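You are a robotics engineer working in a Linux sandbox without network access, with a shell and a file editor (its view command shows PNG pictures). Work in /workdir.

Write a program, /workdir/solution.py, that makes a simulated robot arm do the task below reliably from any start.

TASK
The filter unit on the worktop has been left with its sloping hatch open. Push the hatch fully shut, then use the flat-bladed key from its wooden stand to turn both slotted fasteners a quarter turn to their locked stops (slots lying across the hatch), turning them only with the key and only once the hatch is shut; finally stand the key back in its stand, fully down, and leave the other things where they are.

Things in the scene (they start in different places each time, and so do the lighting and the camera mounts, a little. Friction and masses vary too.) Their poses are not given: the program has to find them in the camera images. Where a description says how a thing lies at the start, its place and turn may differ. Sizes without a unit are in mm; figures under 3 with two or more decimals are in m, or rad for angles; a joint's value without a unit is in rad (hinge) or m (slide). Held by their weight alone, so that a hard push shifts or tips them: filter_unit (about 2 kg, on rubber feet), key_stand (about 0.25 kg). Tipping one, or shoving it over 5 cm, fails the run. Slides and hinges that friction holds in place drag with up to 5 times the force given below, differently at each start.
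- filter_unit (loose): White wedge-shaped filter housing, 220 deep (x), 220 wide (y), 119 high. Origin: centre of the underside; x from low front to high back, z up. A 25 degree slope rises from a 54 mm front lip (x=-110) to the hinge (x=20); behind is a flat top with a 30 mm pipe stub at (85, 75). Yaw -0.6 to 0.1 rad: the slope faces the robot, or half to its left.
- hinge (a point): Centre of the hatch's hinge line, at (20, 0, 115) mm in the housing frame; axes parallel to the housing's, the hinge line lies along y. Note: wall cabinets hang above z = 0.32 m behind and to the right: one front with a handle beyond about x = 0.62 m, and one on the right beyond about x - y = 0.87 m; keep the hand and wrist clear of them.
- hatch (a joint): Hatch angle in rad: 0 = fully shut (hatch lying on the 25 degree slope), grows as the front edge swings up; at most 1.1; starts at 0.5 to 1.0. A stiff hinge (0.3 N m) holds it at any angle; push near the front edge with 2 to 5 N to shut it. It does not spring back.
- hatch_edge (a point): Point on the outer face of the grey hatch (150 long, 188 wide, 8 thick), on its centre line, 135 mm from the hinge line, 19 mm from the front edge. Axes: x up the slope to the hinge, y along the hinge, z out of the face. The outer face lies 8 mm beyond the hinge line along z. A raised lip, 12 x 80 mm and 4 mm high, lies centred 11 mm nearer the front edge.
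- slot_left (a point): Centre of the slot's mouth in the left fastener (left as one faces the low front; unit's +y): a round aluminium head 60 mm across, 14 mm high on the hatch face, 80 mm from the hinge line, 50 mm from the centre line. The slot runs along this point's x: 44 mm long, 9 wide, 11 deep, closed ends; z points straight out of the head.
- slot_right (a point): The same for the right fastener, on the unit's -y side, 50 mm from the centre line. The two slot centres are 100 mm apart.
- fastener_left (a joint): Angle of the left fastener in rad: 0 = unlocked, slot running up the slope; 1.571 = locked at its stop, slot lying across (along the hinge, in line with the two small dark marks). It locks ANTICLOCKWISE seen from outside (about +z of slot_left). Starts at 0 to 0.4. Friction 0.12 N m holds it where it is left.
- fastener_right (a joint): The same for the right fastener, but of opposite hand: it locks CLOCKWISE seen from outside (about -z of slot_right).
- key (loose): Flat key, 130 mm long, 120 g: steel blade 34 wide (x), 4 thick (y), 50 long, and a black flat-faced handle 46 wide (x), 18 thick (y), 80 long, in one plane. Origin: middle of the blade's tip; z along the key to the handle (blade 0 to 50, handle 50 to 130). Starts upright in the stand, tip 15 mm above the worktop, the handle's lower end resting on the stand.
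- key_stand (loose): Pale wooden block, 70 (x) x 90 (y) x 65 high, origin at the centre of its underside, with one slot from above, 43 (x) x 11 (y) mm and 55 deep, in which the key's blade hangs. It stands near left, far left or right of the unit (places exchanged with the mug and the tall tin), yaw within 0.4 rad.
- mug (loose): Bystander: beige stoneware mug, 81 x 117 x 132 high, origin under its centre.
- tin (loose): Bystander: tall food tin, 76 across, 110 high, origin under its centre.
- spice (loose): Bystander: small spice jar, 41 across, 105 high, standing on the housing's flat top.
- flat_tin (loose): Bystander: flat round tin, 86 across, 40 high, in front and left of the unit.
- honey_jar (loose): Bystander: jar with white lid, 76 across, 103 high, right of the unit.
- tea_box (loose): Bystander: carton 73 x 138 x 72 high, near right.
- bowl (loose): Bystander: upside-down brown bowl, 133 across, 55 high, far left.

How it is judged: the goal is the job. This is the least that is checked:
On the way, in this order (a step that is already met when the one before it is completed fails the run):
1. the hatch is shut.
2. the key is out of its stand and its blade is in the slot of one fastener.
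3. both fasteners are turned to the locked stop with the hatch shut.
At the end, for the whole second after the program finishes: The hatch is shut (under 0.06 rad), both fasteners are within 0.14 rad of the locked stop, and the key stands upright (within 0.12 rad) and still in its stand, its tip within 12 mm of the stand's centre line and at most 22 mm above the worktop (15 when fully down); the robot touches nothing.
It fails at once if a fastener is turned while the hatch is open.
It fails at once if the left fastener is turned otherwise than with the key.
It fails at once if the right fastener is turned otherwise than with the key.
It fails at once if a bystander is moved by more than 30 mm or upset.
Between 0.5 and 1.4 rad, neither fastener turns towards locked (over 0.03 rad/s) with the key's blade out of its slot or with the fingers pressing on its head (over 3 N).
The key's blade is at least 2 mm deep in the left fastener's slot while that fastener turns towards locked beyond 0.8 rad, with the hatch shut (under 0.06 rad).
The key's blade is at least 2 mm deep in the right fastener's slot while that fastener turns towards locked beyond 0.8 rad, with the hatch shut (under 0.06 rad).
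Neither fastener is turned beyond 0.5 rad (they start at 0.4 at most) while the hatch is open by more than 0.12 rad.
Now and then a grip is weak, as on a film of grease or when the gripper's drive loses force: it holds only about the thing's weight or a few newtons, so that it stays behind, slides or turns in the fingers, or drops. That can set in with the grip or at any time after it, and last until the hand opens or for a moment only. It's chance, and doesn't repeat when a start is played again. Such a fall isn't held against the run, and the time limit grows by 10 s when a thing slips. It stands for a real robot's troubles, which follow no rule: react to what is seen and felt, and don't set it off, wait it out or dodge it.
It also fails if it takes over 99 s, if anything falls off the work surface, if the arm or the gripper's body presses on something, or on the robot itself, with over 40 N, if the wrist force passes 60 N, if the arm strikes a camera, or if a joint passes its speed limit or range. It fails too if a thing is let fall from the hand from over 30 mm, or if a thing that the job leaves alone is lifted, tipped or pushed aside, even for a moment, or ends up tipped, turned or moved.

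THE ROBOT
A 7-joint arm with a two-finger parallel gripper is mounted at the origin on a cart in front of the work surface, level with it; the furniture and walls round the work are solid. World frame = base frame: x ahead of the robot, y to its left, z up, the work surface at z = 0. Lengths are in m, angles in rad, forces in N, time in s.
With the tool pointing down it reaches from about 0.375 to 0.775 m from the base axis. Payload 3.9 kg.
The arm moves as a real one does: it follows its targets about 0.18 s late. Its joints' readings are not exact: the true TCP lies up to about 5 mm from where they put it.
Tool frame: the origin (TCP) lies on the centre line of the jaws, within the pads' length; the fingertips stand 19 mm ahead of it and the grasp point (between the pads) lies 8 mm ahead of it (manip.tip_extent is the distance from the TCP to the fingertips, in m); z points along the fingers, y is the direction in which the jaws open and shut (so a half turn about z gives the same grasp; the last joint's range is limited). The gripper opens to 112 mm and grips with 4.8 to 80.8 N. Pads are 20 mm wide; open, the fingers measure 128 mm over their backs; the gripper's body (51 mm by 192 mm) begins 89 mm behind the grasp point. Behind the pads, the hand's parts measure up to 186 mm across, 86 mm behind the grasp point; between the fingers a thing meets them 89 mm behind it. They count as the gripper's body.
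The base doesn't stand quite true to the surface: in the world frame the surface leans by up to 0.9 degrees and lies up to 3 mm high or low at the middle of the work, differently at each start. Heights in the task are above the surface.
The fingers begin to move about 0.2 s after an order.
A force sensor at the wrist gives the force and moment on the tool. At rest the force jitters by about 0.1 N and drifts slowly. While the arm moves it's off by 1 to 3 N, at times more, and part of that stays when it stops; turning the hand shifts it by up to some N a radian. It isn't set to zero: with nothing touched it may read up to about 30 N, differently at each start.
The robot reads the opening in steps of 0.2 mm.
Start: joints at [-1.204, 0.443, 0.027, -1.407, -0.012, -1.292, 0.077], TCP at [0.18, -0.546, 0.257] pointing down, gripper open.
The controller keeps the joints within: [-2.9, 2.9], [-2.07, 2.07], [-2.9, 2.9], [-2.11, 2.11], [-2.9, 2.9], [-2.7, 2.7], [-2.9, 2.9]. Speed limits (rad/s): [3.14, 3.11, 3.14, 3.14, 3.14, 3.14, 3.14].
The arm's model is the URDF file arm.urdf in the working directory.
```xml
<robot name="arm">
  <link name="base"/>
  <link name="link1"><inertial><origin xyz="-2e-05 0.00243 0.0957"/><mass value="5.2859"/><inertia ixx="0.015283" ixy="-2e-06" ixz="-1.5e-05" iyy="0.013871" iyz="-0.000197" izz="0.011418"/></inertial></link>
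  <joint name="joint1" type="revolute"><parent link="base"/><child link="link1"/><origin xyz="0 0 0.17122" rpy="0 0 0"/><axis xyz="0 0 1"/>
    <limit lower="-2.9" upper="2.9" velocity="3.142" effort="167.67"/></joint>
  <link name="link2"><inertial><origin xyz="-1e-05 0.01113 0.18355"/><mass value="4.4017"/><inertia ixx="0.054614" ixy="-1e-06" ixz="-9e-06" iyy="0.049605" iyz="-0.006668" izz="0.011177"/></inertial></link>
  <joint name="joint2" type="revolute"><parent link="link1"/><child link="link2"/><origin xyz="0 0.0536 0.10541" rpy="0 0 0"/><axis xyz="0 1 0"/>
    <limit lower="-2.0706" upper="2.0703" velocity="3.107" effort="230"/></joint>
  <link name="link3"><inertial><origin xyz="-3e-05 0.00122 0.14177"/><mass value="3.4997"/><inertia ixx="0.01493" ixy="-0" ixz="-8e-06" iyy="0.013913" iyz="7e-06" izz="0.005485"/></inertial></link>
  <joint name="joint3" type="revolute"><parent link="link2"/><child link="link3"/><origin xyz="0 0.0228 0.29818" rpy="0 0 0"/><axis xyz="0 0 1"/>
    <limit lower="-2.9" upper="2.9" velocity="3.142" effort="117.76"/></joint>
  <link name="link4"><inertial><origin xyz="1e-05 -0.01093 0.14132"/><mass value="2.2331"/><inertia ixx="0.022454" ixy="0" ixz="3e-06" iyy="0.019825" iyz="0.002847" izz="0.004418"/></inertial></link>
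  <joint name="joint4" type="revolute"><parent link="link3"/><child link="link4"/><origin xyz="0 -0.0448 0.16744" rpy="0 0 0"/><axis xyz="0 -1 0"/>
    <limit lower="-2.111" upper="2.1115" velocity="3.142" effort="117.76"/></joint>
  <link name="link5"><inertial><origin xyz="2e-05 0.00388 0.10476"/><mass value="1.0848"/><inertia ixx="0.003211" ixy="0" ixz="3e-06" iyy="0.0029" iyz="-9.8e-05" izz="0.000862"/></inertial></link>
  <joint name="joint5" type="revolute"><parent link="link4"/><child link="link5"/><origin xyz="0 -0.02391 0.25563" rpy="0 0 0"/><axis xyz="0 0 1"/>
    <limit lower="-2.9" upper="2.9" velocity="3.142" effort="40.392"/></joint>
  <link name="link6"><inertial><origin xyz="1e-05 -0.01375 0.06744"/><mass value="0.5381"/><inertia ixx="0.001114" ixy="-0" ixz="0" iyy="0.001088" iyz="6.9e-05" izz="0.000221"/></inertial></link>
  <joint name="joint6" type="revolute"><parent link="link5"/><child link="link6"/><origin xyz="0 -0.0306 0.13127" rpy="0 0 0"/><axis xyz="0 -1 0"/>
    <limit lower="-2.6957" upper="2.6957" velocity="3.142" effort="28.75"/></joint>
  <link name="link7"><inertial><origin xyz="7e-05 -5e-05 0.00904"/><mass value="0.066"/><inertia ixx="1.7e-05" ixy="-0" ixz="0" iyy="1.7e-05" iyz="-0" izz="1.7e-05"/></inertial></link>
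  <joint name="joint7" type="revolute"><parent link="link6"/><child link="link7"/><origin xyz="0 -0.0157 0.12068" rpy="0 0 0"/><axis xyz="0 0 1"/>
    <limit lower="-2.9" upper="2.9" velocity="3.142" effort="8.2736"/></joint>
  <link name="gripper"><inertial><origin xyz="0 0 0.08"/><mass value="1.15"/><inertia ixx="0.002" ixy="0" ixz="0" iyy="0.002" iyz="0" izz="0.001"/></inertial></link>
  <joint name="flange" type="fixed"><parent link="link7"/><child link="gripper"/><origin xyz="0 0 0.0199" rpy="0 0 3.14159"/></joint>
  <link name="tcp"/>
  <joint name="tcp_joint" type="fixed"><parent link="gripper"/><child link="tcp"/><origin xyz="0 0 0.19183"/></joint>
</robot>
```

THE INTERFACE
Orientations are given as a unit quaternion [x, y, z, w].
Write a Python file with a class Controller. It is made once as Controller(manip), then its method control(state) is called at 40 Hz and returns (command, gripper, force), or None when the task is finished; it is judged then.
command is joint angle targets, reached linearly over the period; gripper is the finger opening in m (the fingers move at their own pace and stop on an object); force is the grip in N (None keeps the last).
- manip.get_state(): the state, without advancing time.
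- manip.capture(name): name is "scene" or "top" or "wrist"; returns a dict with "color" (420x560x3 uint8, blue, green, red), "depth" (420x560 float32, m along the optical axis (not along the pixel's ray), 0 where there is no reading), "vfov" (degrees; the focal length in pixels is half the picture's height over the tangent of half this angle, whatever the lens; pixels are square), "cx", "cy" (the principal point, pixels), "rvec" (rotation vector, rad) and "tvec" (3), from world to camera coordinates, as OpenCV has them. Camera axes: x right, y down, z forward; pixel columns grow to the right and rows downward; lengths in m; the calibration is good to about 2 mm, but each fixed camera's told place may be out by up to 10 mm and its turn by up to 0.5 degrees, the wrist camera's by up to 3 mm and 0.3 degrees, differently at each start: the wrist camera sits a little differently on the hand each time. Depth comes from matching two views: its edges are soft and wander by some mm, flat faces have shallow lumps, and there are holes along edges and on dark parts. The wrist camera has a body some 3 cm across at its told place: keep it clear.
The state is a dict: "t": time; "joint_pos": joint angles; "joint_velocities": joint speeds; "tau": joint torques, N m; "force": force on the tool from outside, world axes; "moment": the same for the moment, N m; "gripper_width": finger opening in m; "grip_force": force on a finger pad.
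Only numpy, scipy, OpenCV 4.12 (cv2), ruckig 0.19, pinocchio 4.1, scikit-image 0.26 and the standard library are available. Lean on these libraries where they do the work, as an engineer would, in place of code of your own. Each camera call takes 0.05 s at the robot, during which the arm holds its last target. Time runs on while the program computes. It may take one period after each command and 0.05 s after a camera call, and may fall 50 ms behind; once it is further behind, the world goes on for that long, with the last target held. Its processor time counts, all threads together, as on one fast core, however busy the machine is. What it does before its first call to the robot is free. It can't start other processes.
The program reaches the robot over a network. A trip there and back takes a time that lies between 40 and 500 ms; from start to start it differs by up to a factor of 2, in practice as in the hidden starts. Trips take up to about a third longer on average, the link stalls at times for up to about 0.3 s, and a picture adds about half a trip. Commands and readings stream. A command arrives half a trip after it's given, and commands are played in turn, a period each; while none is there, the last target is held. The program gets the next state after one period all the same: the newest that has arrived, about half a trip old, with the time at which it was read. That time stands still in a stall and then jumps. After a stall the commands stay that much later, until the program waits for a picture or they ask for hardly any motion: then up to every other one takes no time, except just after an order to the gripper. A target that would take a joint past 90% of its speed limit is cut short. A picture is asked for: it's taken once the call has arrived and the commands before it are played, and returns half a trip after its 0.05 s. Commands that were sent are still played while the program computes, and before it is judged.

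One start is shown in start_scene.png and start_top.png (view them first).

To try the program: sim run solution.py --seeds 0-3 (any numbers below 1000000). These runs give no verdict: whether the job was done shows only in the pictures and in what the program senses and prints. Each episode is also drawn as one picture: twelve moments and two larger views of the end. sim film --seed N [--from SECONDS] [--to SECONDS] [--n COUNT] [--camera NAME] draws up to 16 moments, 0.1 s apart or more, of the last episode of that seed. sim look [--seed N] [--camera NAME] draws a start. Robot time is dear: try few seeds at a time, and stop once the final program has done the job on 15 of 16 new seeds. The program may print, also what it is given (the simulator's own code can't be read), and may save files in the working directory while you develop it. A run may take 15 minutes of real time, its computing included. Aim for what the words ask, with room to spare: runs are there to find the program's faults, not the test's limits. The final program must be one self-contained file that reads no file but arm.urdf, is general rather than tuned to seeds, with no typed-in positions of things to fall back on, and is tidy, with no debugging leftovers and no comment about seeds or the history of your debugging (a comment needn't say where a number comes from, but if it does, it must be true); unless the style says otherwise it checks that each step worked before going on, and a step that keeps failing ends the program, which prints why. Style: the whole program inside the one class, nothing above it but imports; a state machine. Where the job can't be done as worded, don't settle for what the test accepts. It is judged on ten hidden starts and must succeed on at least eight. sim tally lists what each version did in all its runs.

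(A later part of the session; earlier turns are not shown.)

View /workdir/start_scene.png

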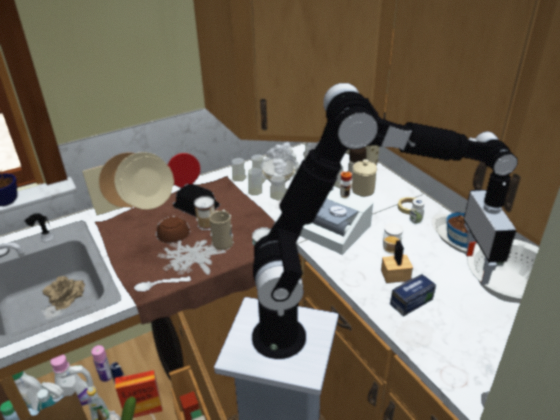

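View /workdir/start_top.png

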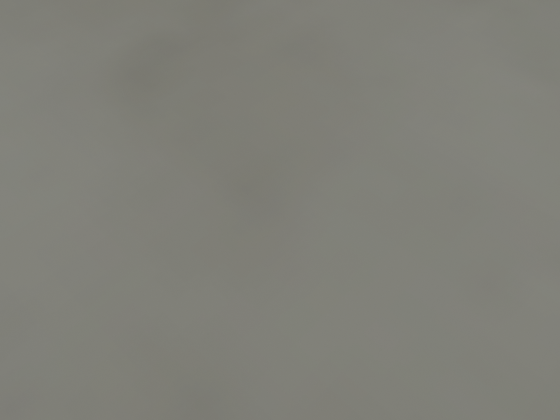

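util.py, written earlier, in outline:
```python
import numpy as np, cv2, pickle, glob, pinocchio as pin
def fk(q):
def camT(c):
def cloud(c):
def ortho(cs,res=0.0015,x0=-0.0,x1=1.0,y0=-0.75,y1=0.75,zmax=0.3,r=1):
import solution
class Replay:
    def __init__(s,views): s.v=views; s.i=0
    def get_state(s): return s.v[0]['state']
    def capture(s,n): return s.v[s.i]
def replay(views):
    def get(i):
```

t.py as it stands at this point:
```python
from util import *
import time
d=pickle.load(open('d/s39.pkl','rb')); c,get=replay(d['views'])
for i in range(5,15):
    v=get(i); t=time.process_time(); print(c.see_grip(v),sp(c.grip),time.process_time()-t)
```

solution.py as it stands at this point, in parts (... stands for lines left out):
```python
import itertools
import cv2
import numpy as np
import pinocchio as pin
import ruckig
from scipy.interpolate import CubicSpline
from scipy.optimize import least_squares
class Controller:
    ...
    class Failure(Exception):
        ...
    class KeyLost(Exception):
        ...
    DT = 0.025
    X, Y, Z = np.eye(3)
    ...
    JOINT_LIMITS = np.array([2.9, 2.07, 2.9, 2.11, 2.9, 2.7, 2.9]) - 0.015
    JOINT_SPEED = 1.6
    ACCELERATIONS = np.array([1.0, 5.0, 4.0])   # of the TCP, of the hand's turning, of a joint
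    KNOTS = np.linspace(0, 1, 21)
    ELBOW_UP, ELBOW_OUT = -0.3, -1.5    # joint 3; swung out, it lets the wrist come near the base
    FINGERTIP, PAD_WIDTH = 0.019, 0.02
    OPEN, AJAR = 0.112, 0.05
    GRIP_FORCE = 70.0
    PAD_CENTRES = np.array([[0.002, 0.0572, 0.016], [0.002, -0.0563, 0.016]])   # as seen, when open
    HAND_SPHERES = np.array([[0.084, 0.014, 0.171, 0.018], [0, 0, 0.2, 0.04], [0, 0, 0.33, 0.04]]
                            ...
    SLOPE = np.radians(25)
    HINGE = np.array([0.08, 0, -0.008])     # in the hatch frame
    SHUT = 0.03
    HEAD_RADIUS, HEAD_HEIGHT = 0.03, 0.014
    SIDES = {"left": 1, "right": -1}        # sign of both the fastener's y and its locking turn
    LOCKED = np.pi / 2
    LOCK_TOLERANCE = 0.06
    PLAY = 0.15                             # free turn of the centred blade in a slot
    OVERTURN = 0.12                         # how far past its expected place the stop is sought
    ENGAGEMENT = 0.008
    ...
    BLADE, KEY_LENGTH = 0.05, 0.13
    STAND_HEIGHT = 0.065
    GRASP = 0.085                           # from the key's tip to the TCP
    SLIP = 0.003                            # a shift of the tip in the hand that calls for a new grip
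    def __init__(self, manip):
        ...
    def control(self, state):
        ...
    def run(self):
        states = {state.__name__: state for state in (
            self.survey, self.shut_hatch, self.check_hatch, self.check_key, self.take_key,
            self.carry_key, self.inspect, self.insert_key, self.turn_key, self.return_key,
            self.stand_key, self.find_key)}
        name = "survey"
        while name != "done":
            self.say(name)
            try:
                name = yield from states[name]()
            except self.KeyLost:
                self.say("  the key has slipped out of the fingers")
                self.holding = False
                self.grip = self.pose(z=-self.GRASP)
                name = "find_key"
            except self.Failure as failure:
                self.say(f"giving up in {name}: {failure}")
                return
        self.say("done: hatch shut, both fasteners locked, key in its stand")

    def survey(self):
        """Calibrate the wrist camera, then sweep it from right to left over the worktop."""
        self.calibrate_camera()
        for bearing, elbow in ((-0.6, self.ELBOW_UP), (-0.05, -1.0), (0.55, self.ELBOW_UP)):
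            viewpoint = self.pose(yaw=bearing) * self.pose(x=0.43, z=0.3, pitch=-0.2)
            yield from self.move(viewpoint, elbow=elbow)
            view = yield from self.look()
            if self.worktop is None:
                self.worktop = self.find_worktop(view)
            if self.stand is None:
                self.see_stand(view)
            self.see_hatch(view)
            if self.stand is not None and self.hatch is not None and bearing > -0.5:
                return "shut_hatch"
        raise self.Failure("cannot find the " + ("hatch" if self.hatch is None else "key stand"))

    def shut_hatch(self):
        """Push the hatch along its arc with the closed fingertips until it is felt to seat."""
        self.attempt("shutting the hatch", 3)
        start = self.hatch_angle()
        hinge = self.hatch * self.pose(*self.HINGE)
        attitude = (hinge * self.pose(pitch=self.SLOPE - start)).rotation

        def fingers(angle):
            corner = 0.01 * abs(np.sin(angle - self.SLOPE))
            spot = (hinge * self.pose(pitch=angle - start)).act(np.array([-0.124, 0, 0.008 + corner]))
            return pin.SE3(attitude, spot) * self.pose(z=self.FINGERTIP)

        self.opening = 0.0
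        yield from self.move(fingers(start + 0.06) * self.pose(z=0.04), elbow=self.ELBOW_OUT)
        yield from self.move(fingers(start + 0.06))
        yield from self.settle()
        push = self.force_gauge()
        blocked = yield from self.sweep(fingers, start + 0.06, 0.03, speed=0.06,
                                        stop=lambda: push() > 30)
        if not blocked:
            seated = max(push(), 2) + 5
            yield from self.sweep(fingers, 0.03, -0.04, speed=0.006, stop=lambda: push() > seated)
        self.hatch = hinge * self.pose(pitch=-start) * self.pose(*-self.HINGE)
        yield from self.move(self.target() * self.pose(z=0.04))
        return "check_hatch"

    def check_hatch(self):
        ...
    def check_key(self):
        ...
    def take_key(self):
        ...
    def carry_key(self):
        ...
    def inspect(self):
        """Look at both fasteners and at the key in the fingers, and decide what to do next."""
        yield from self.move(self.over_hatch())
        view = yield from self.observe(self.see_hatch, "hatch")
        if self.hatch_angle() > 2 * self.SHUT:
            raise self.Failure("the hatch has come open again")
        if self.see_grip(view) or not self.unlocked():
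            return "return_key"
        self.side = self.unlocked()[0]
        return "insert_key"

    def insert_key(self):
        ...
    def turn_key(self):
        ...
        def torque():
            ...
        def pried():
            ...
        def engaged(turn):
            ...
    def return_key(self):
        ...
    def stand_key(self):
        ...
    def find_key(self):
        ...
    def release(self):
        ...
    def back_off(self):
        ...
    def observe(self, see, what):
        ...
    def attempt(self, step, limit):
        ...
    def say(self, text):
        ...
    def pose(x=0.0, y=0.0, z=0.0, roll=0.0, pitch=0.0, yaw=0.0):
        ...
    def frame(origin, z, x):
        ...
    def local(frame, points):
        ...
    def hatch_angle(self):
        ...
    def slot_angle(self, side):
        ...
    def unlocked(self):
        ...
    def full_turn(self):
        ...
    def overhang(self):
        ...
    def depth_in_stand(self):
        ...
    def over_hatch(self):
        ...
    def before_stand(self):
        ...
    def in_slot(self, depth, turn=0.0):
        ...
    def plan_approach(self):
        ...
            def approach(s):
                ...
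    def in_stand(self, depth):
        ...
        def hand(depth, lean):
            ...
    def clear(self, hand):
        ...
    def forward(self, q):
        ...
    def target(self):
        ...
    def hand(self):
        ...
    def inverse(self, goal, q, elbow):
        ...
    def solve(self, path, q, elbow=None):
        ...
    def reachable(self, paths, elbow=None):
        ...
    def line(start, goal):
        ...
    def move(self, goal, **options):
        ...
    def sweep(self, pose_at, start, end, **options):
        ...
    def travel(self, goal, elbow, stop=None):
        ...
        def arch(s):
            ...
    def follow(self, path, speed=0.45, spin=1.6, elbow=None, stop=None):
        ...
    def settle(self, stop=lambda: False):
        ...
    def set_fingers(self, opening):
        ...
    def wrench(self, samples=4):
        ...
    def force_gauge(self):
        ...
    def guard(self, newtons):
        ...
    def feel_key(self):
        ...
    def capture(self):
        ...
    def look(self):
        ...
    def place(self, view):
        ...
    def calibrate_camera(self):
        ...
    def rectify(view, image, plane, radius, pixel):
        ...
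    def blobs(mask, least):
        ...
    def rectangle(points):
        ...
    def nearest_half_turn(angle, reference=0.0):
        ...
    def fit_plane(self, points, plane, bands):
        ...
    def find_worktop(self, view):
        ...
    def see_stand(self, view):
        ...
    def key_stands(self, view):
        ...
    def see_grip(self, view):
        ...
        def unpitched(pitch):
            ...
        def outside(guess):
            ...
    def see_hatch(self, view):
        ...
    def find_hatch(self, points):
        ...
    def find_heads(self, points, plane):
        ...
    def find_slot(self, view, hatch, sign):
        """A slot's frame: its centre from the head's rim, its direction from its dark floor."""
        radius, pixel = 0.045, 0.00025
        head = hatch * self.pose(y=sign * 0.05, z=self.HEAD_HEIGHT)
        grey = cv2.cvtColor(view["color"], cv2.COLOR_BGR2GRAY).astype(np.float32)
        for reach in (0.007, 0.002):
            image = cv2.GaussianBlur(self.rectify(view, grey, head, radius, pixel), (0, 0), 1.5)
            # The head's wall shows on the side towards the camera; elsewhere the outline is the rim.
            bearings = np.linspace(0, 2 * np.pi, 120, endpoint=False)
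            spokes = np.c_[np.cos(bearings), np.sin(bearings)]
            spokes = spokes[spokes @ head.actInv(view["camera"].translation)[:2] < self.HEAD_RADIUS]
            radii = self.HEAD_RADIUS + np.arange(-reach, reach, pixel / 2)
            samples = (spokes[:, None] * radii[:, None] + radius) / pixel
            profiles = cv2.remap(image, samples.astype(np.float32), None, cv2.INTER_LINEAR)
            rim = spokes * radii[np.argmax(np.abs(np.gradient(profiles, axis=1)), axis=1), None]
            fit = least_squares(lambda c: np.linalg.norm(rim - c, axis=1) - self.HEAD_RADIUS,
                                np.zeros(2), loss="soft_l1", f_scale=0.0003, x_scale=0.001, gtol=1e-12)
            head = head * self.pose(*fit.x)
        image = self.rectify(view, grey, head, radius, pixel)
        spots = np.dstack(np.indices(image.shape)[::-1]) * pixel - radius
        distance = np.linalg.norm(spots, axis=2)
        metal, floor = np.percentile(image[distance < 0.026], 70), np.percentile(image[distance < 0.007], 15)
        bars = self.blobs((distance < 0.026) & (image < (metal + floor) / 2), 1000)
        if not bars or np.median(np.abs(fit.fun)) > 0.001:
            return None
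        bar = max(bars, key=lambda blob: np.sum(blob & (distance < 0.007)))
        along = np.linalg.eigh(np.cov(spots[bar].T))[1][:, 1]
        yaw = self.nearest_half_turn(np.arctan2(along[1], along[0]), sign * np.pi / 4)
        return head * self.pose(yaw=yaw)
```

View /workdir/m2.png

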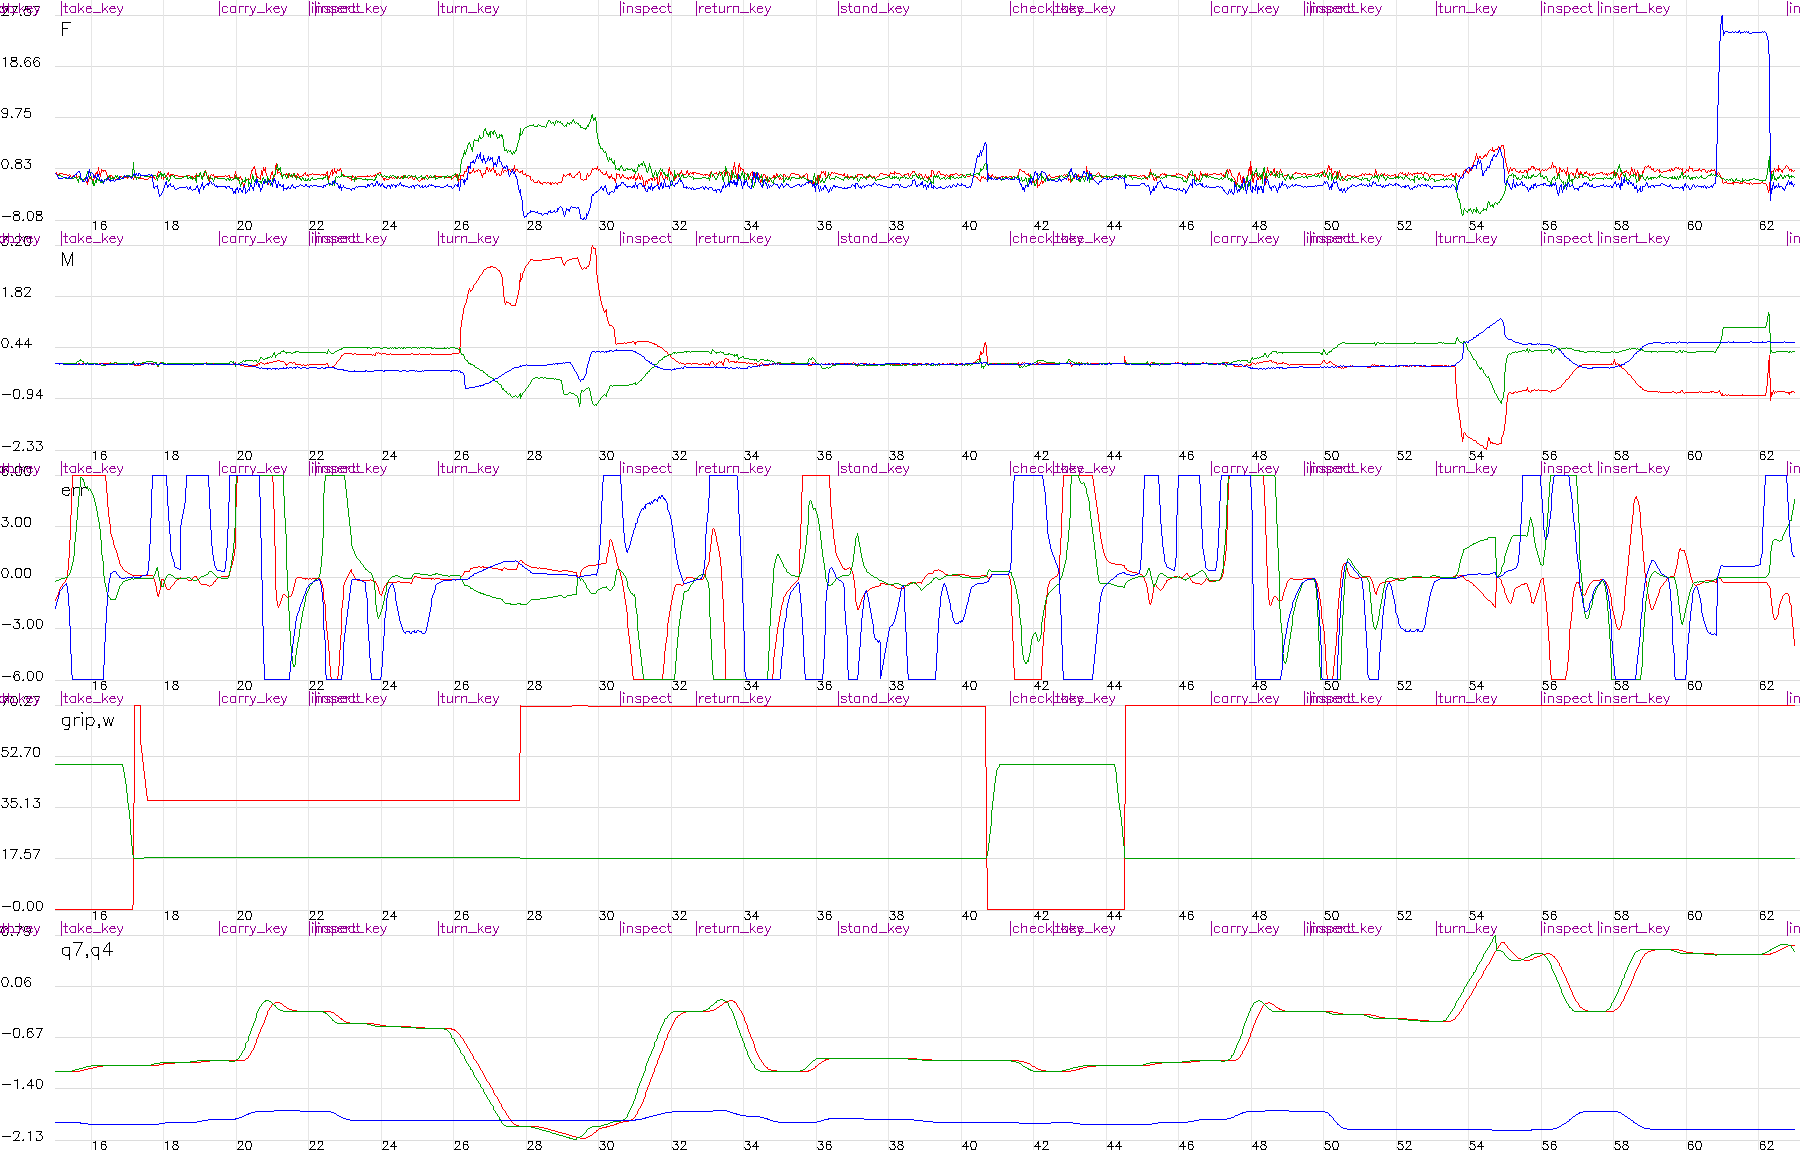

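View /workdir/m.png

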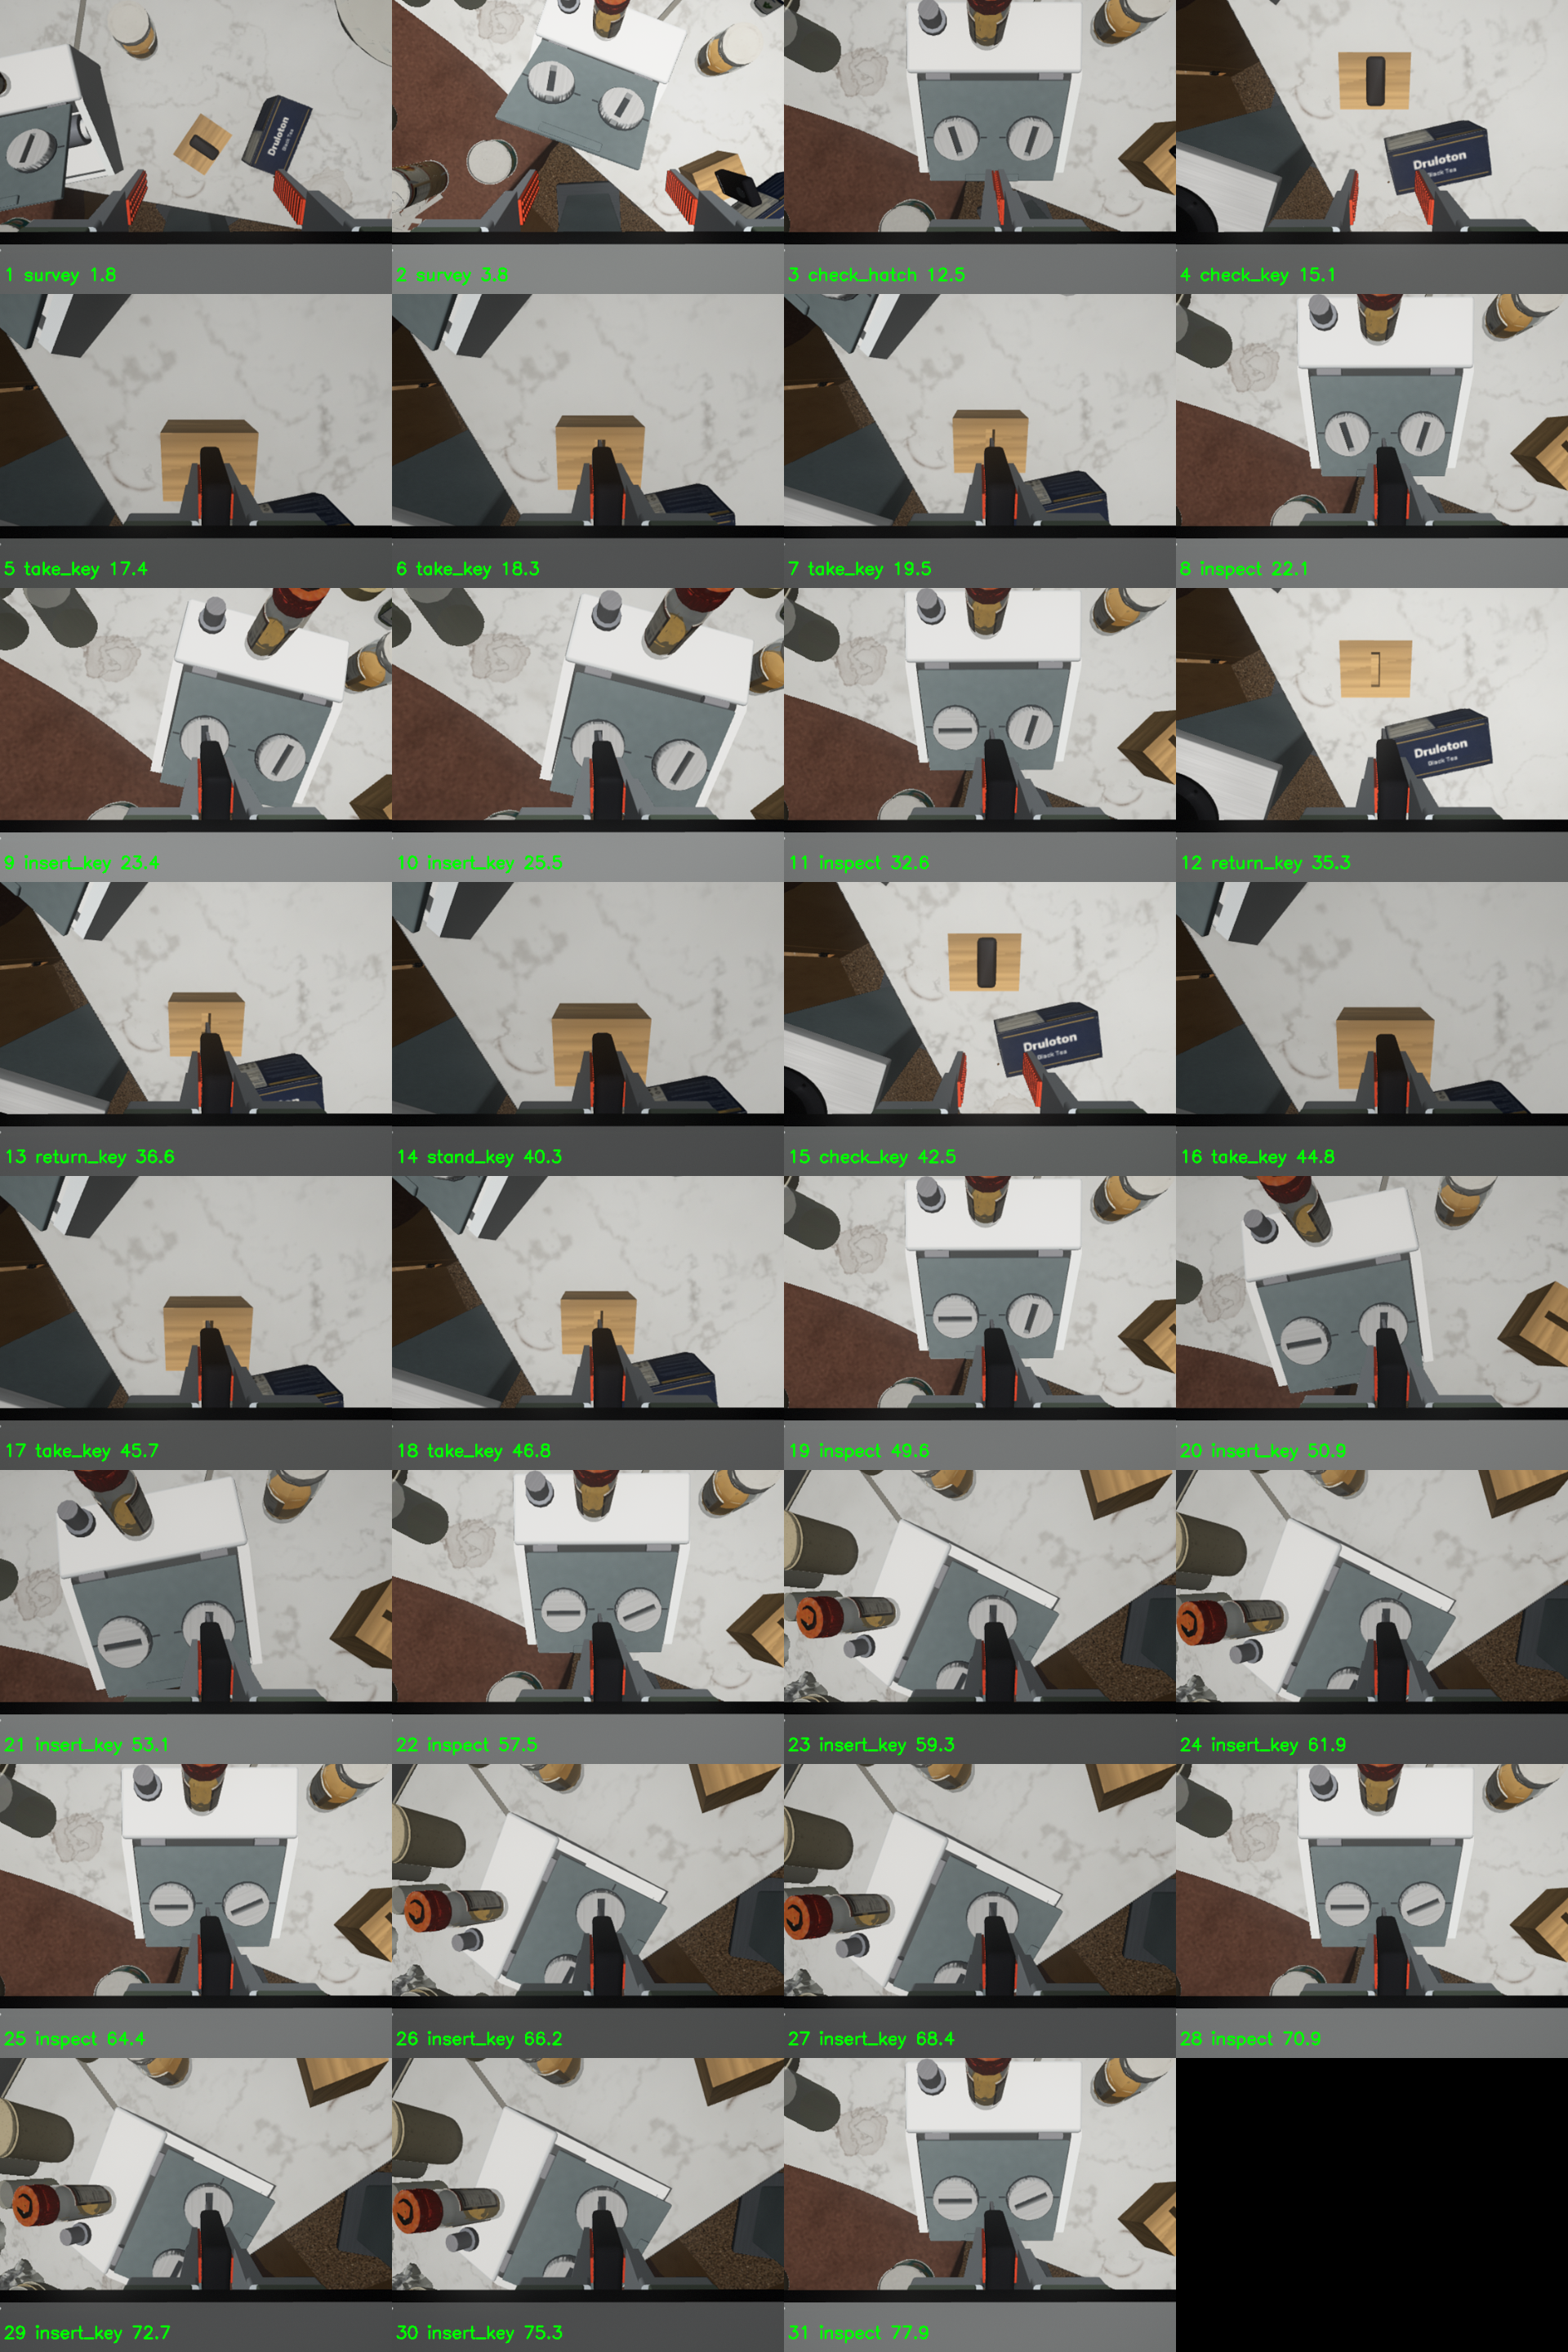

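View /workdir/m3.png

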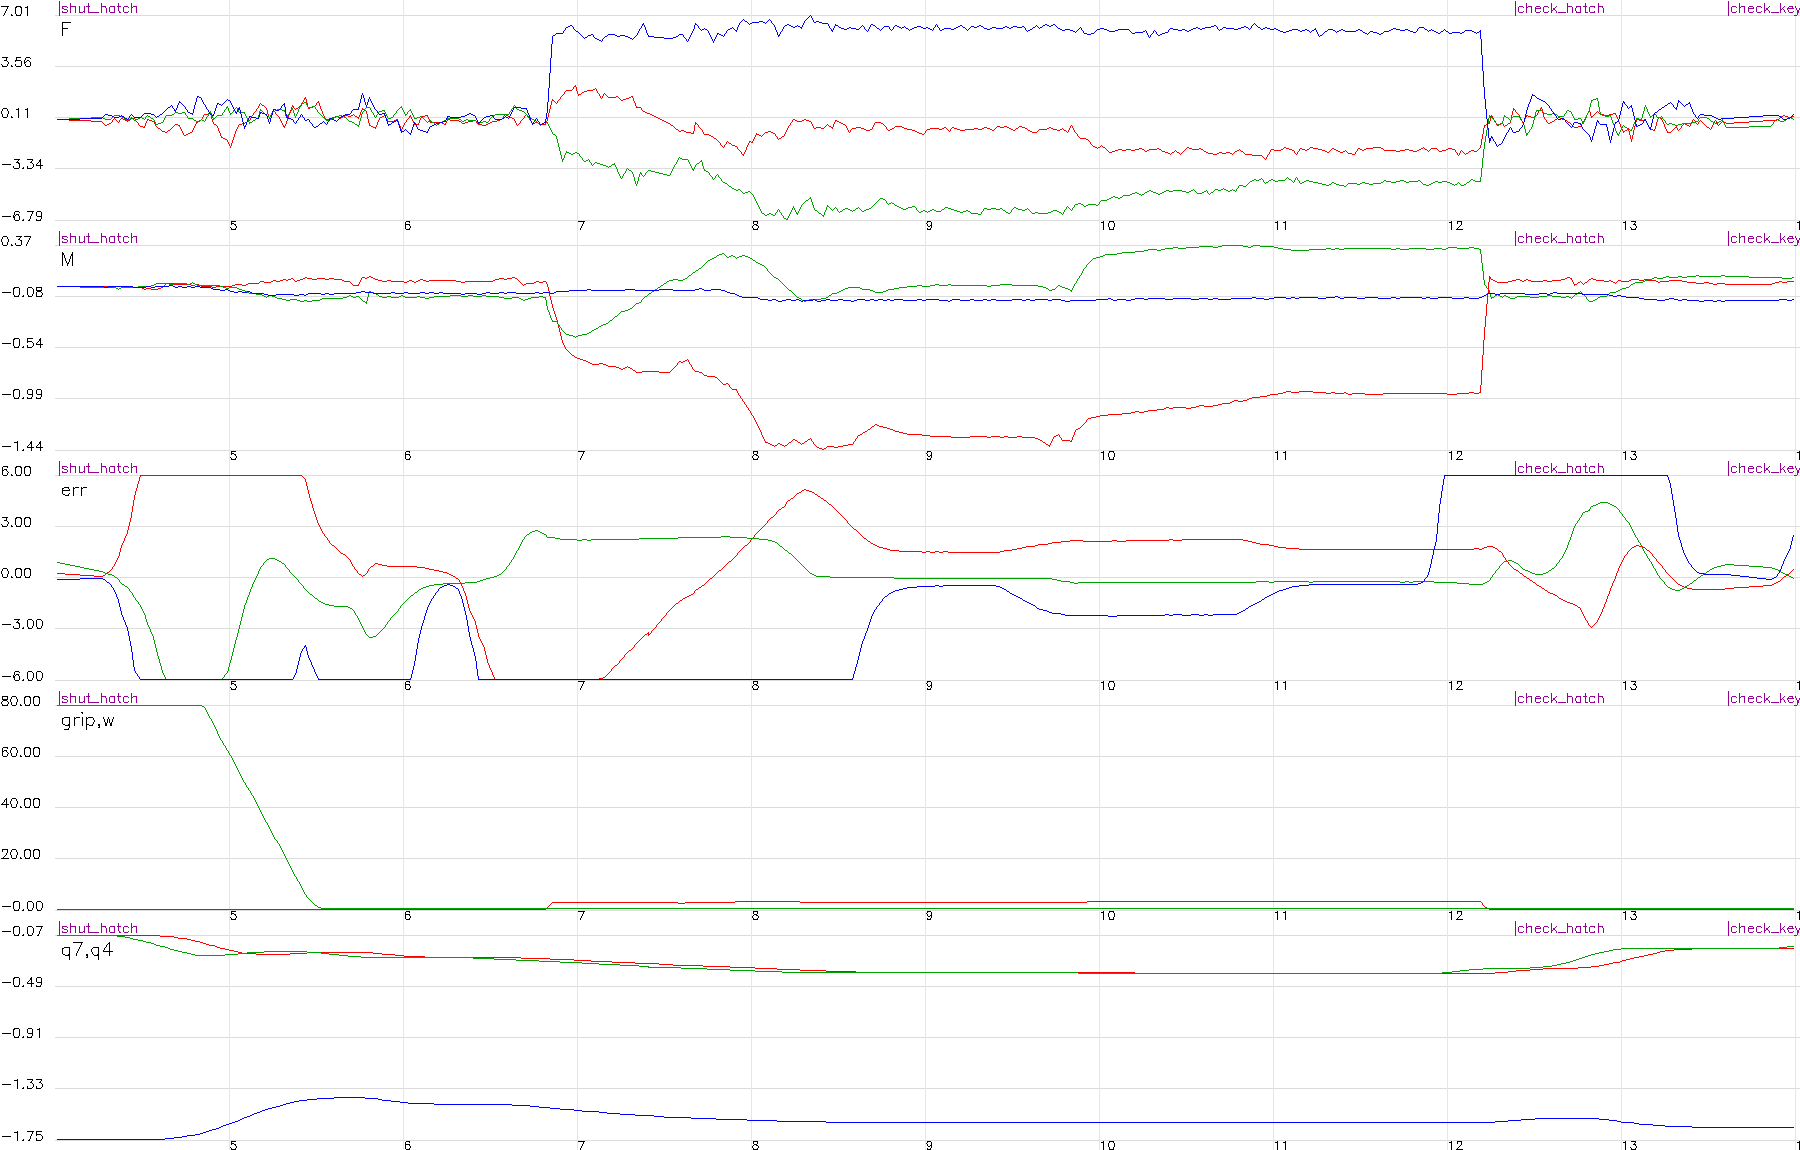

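```bash
cd /workdir; cat > t.py <<'E'
from util import *
for s in (42,47,41,29,44):
    d=pickle.load(open('d/s%d.pkl'%s,'rb')); c,get=replay(d['views']); c.say=lambda t:0; print(s)
    for i,w in enumerate(d['views']):
        if w['name']=='inspect': c.see_hatch(get(i))
        if w['name']=='insert_key':
            v=get(i); side=c.unlocked()[0]; P=v['points'][::2,::2].reshape(-1,3); x,y,_=np.abs(c.local(c.hatch,P)).T
            h=c.fit_plane(P[(x<.055)&(y<.085)&(np.hypot(x,y-.05)>.04)],c.hatch,(.008,.003,.0015)); sl=c.find_slot(v,h,c.SIDES[side]); c.see_grip(v)
            l=min(d['log'],key=lambda l:abs(l['t']-w['state']['t']))
            print(i,side,'plane',sp(c.hatch.actInv(h)),'slot',sl is not None and sp(c.slots[side].actInv(sl)),'key',sp(c.slots[side].actInv(v['hand']*c.grip)),((l['joint_pos']-l['q'])*1e3).round(1))
E
python3 t.py
```

```text
42
9 left plane [-0.  -0.   0.5][ 0.001 -0.001 -0.   ] slot [0.9 1.4 0.5][ 0.001 -0.001  0.214] key [ 0.4 -0.8 15.1][-0.    -0.001 -0.002] [-2.6 -0.9 -0.4  0.5 -0.7 -1.7  0.8]
10 left plane [ 0.  -0.   0.4][ 0.001 -0.001 -0.   ] slot False key [ 0.5 -0.2 -7.9][-0.    -0.004 -0.   ] [ 0.5 -0.8 -0.4  0.  -1.5  0.3  1.2]
20 right plane [0.  0.  0.3][-0.002 -0.     0.   ] slot [ 1.8 -1.4  0.4][-0.002 -0.     0.13 ] key [-0.4 -0.4 14.8][-0.001  0.004  0.   ] [-1.9  2.1 -0.1  1.  -0.7 -1.9  0.4]
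21 right plane [0.  0.  0.2][-0.001  0.    -0.   ] slot [ 1.2 -1.3  0.3][-0.001 -0.     0.039] key [ 0.6 -0.1 -7.9][-0.    -0.006  0.   ] [ 0.5 -0.7 -0.   0.  -1.5  0.6  1.1]
23 right plane [0.  0.  0.3][-0.002  0.002 -0.   ] slot [ 3.2 -2.5  0.4][-0.003 -0.001  0.09 ] key [ 0.3 -0.2 14.9][-0.001 -0.001  0.001] [-1.7  1.7  0.1  1.2 -1.4 -1.3 -0.8]
24 right plane [0.  0.  0.1][-0.002  0.003 -0.   ] slot [ 3.7 -2.6  0.3][-0.004  0.     0.042] key [ 0.6  0.1 -0.9][ 0.001 -0.    -0.002] [-3.2  4.2 -1.8  0.   5.5 -4.  -3.2]
26 right plane [0.  0.  0.3][-0.001  0.003 -0.   ] slot [ 3.  -2.6  0.4][-0.004  0.001  0.088] key [ 0.3 -0.1 14.9][-0.001  0.002  0.001] [-1.8  1.8 -0.1  1.4 -1.5 -1.5 -1. ]
27 right plane [0.  0.  0.2][-0.002  0.003 -0.   ] slot [ 3.3 -2.6  0.3][-0.004 -0.     0.028] key [ 0.4 -1.4 -1.5][-0.003  0.002 -0.001] [-3.4  3.9  1.1 -0.6  1.1 -1.4 -0.5]
29 right plane [0.  0.  0.3][-0.003  0.003 -0.   ] slot [ 3.  -2.6  0.4][-0.004 -0.001  0.089] key [-0.  -0.1 14.9][-0.001  0.003  0.001] [-1.6  1.6 -0.1  1.3 -1.4 -1.3 -0.8]
30 right plane [0.  0.  0.1][-0.003  0.003 -0.   ] slot [ 2.9 -2.7  0.3][-0.004 -0.001  0.034] key [ 0.6  0.1 -0.8][-0.    -0.001 -0.003] [-3.4  4.8 -2.7  0.   6.2 -5.  -3.2]
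47
9 left plane [-0.  -0.   0.5][ 0.    -0.002 -0.   ] slot False key [ 0.1 -0.8 15.2][-0.     0.003 -0.002] [-3.  -1.  -0.5  0.5 -0.7 -2.1  0.4]
10 left plane [-0.   0.   0.3][-0.    -0.001  0.   ] slot False key [-0.1 -0.2 -7.7][-0.     0.003 -0.   ] [ 0.5 -0.7 -0.5  0.1 -1.4  0.6  1.1]
12 right plane [ 0. -0.  0.][0.001 0.003 0.   ] slot [ 2.7 -2.  -0. ][0.    0.003 0.111] key [-0.1  0.1 15.2][ 0.     0.004 -0.001] [-2.2  0.  -0.2  2.2 -0.6 -2.1 -0.1]
13 right plane [-0.   0.  -0.2][0.001 0.004 0.   ] slot [ 0.5 -1.6 -0.2][-0.001  0.004 -0.057] key [-0.  -0.1 -8.3][-0.    -0.003 -0.   ] [ 0.3 -0.5  0.8 -0.  -1.3  0.4  0.9]
41
9 left plane [-0.   0.   0.5][-0.001 -0.002  0.   ] slot False key [-0.5 -0.7 15.1][ 0.     0.006 -0.002] [-2.5 -0.7 -0.3  0.4 -0.7 -1.8  1.2]
10 left plane [-0.   0.   0.6][-0.001 -0.001  0.   ] slot [1.2 1.2 0.6][-0.001 -0.    -0.112] key [ 0.7 -0.2 -8. ][-0.    -0.006  0.   ] [ 0.4 -0.6 -0.3  0.  -1.3  0.5  1. ]
12 right plane [ 0.  -0.   0.2][ 0.001 -0.    -0.   ] slot [ 2.  -1.   0.1][ 0.001 -0.     0.151] key [ 0.3  0.1 15.1][ 0.     0.001 -0.001] [-1.8 -0.  -0.3  1.8 -0.6 -1.7  1. ]
13 right plane [ 0.  -0.   0.2][0.001 0.    0.   ] slot [ 1.7 -0.8  0.1][ 0.     0.    -0.062] key [-0.5  0.1 -8. ][-0.     0.003 -0.   ] [ 0.4 -0.6  0.5  0.  -1.3  0.4  0.9]
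29
9 left plane [0.  0.  0.3][-0.001 -0.     0.   ] slot [1.9 0.8 0.2][-0.001  0.     0.208] key [ 0.3 -0.7 15.2][ 0.     0.001 -0.001] [-2.7 -1.3 -0.5  0.4 -0.6 -1.8 -0.6]
10 left plane [0.  0.  0.2][-0.002  0.     0.   ] slot [1.6 0.9 0.1][-0.002 -0.    -0.103] key [ 0.2 -0.2 -7.8][-0.     0.001  0.   ] [ 0.4 -0.5 -0.5  0.1 -1.2  0.2  1. ]
12 right plane [0.  0.  0.5][-0.001  0.    -0.   ] slot False key [ 0.3  0.1 15.1][ 0.     0.001 -0.   ] [-1.9 -0.3 -0.2  1.8 -0.5 -1.7 -0. ]
13 right plane [0.  0.  0.4][-0.001  0.    -0.   ] slot False key [-0.1  0.  -8.1][-0.    -0.001  0.   ] [ 0.5 -0.5  0.7  0.  -1.4  0.4  1.2]
44
14 left plane [-0.   0.   0.4][-0.001 -0.001  0.   ] slot False key [ 0.8 -0.7 15.6][ 0.    -0.005 -0.002] [-0.9 -2.7 -0.7  0.3 -1.7 -0.5  1.1]
15 left plane [0.  0.  0.3][-0.    -0.001  0.   ] slot False key [ 0.1 -0.4 -7.6][-0.001 -0.    -0.001] [ 0.5 -0.7 -0.7 -0.  -1.3  0.2  1. ]
17 right plane [ 0.  -0.   0.2][0.002 0.001 0.   ] slot [ 1.9 -1.7  0.1][0.002 0.001 0.096] key [-0.1  0.3 14.9][0.001 0.003 0.   ] [-1.7 -0.2  0.6  1.7 -0.6 -1.6 -0. ]
18 right plane [ 0.  -0.   0.1][0.002 0.    0.   ] slot False key [-0.  -0.2 -7.9][ 0.     0.001 -0.   ] [ 0.4 -0.6 -0.3  0.  -1.3  0.4  0.9]
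```

```bash
cd /workdir; cat > t.py <<'E'
from util import *
ims=[]
for s in (42,47,41):
    d=pickle.load(open('d/s%d.pkl'%s,'rb')); c,get=replay(d['views']); c.say=lambda t:0; print(s,sp(c.mount))
    for i,w in enumerate(d['views'][:25]):
        if w['name']=='inspect': c.see_hatch(get(i)); print(sp(c.hatch),np.linalg.norm(c.slots['left'].translation-c.slots['right'].translation))
        if w['name'] in('insert_key','inspect') and c.unlocked() and (s,i)!=(42,11):
            v=get(i); sl=c.slots[c.unlocked()[0]]; im=c.rectify(v,v['color'],sl,.04,.00025)
            cv2.circle(im,(160,160),120,(0,255,0)); cv2.rectangle(im,(72,142),(248,178),(0,0,255)); cv2.putText(im,'%d %d'%(s,i),(5,20),0,.6,(0,255,255)); ims.append(im)
while len(ims)%6: ims.append(ims[0]*0)
cv2.imwrite('m.png',np.vstack([np.hstack(ims[i:i+6]) for i in range(0,len(ims),6)]))
E
python3 t.py
```

View /workdir/m.png

```text
42 [ 85.   13.2 170.4][ 2.868 -0.    -1.571]
[511.7  -8.7  88.2][ 0.005 -0.434 -0.412] 0.09826655571279896
[512.2  -9.4  88.2][ 0.006 -0.436 -0.41 ] 0.09872300721228518
[512.2  -9.4  88.2][ 0.007 -0.434 -0.41 ] 0.09863362035265126
[512.3  -9.6  88.2][ 0.005 -0.434 -0.407] 0.09905682828646371
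47 [ 83.5  14.2 173. ][ 2.868 -0.    -1.571]
[528.3 -62.3  89.2][-0.012 -0.417 -0.586] 0.09750159051901379
[528.2 -65.5  89.2][-0.012 -0.419 -0.574] 0.09790840615600323
[528.1 -65.9  89.3][-0.013 -0.417 -0.57 ] 0.09836768670237026
41 [ 83.1  14.5 168.7][ 2.868 -0.    -1.571]
[533.4  12.6  89.6][-0.017 -0.439 -0.369] 0.09857393720131825
[533.6  12.8  89.7][-0.016 -0.439 -0.372] 0.0989796953016215
[533.6  12.6  89.7][-0.015 -0.441 -0.371] 0.0995013191681533
```

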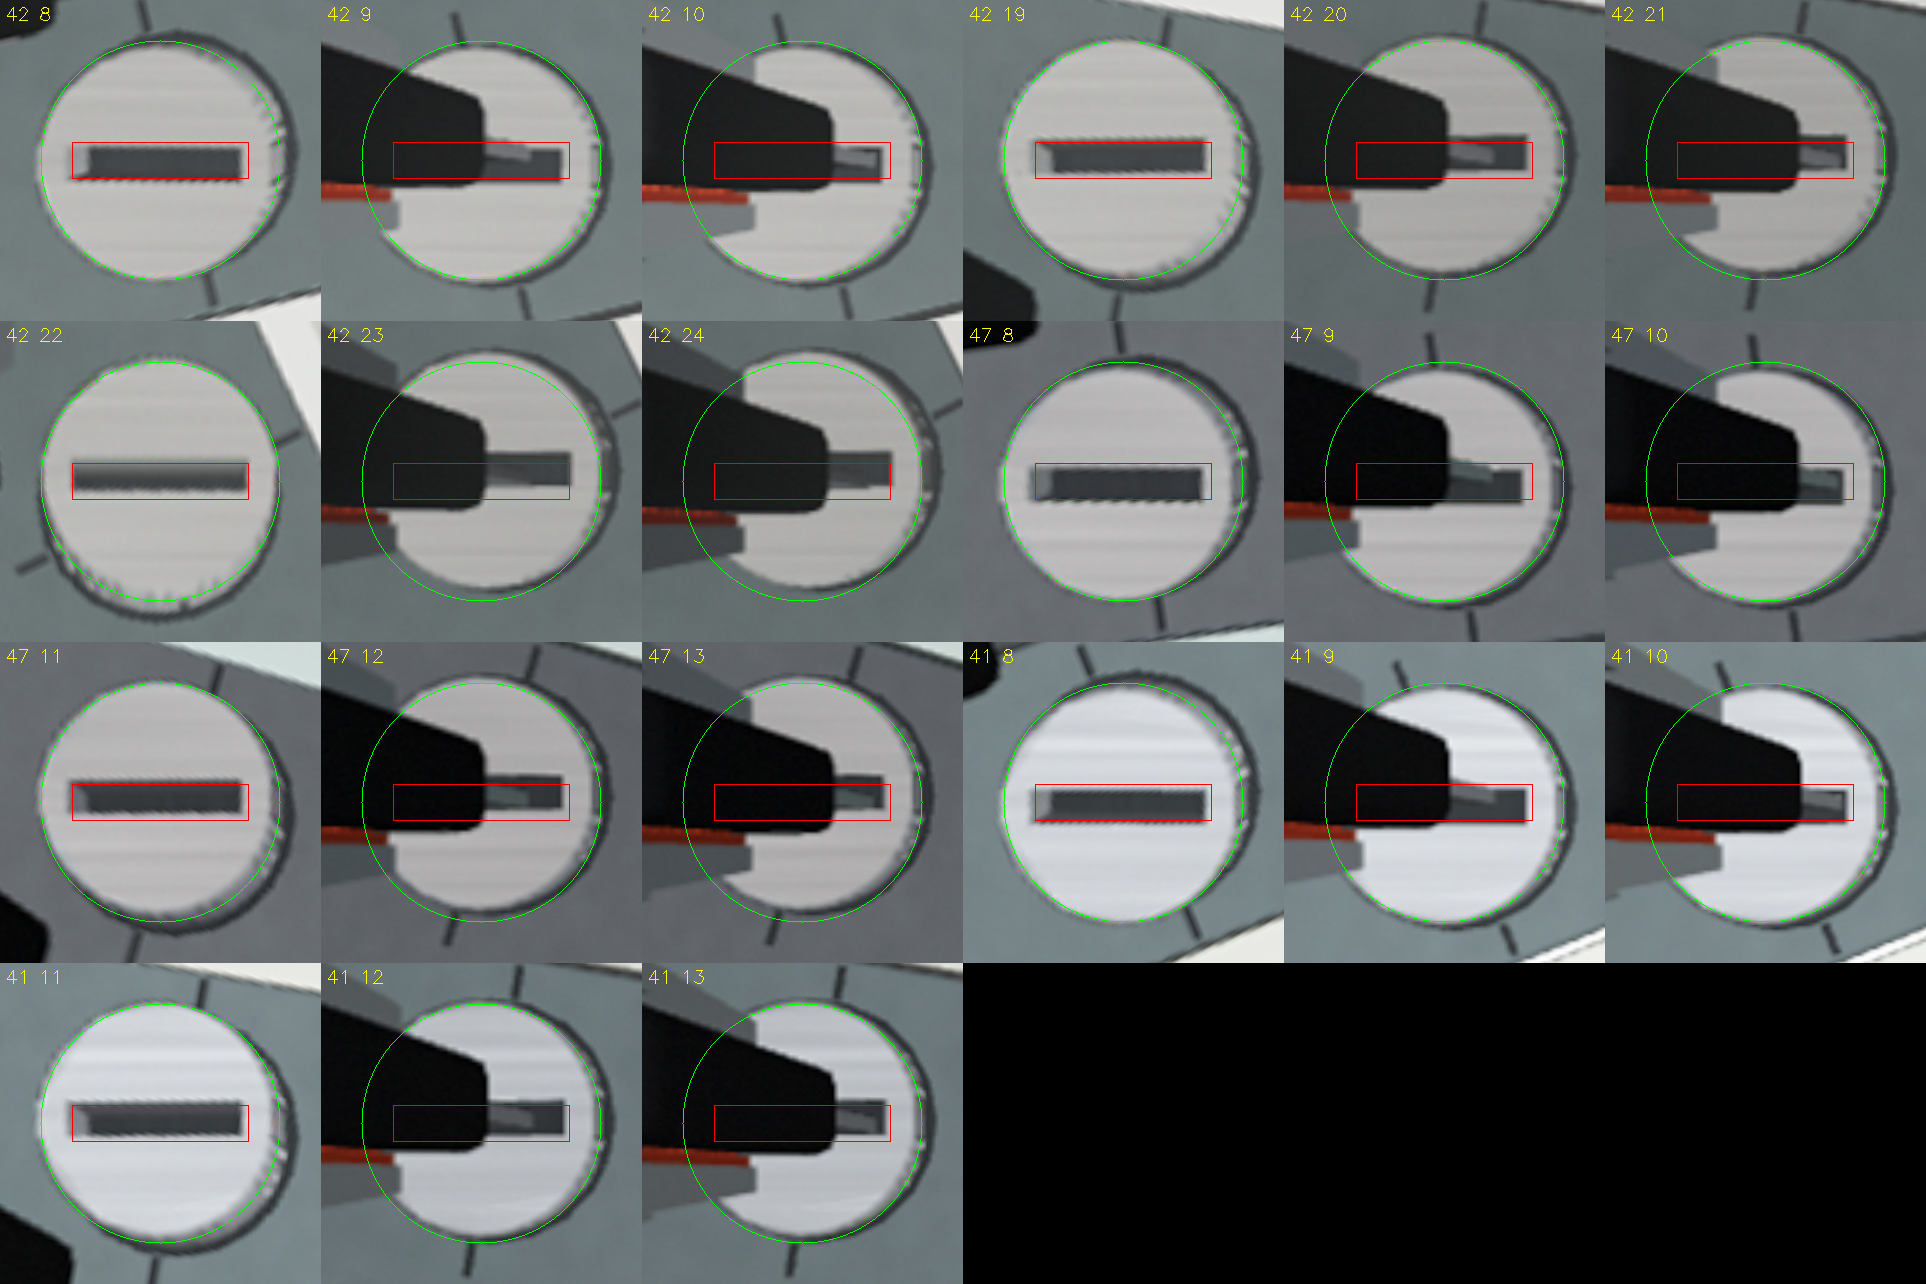

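```bash
cd /workdir; sed -i 's/\[:2\] < self.HEAD_RADIUS\]/[:2] < -0.01]/' solution.py; cat > t.py <<'E'
from util import *
for s in (28,29,30,40,41,42,43,44,45,46,47):
    d=pickle.load(open('d/s%d.pkl'%s,'rb')); c,get=replay(d['views']); c.say=lambda t:0
    c.see_hatch(get(2)); a=c.hatch_angle(); h0=c.hatch*c.pose(*c.HINGE)*c.pose(pitch=c.SLOPE-a); o=[]; W=[]
    for i,w in enumerate(d['views']):
        if w['name'] in('check_hatch','inspect'):
            c.see_hatch(get(i)); h=h0.actInv(c.hatch*c.pose(*c.HINGE)); o.append(np.r_[h.translation*1e3,pin.rpy.matrixToRpy(h.rotation)[2]*57].round(1)); W.append(1e3*np.linalg.norm(c.slots['left'].translation-c.slots['right'].translation))
            if len(o)==1:
                tips=np.array([c.hatch.actInv(c.forward(l['joint_pos']).act(np.array([.01,0,-.019]))) for l in d['log'] if l['name']=='shut_hatch']); tip=tips[tips[:,2].argmin()]*1e3
    print(s,round(a,2),*o[:4],np.round(W,1),tip.round(1))
E
python3 t.py
```

```text
Traceback (most recent call last):
  File "/workdir/t.py", line 4, in <module>
    c.see_hatch(get(2)); a=c.hatch_angle(); h0=c.hatch*c.pose(*c.HINGE)*c.pose(pitch=c.SLOPE-a); o=[]; W=[]
                           ~~~~~~~~~~~~~^^
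  File "/workdir/solution.py", line 339, in hatch_angle
    return self.SLOPE - np.arcsin(self.hatch.rotation[:, 0] @ self.worktop.rotation[:, 2])
                                  ^^^^^^^^^^^^^^^^^^^
AttributeError: 'NoneType' object has no attribute 'rotation'
```

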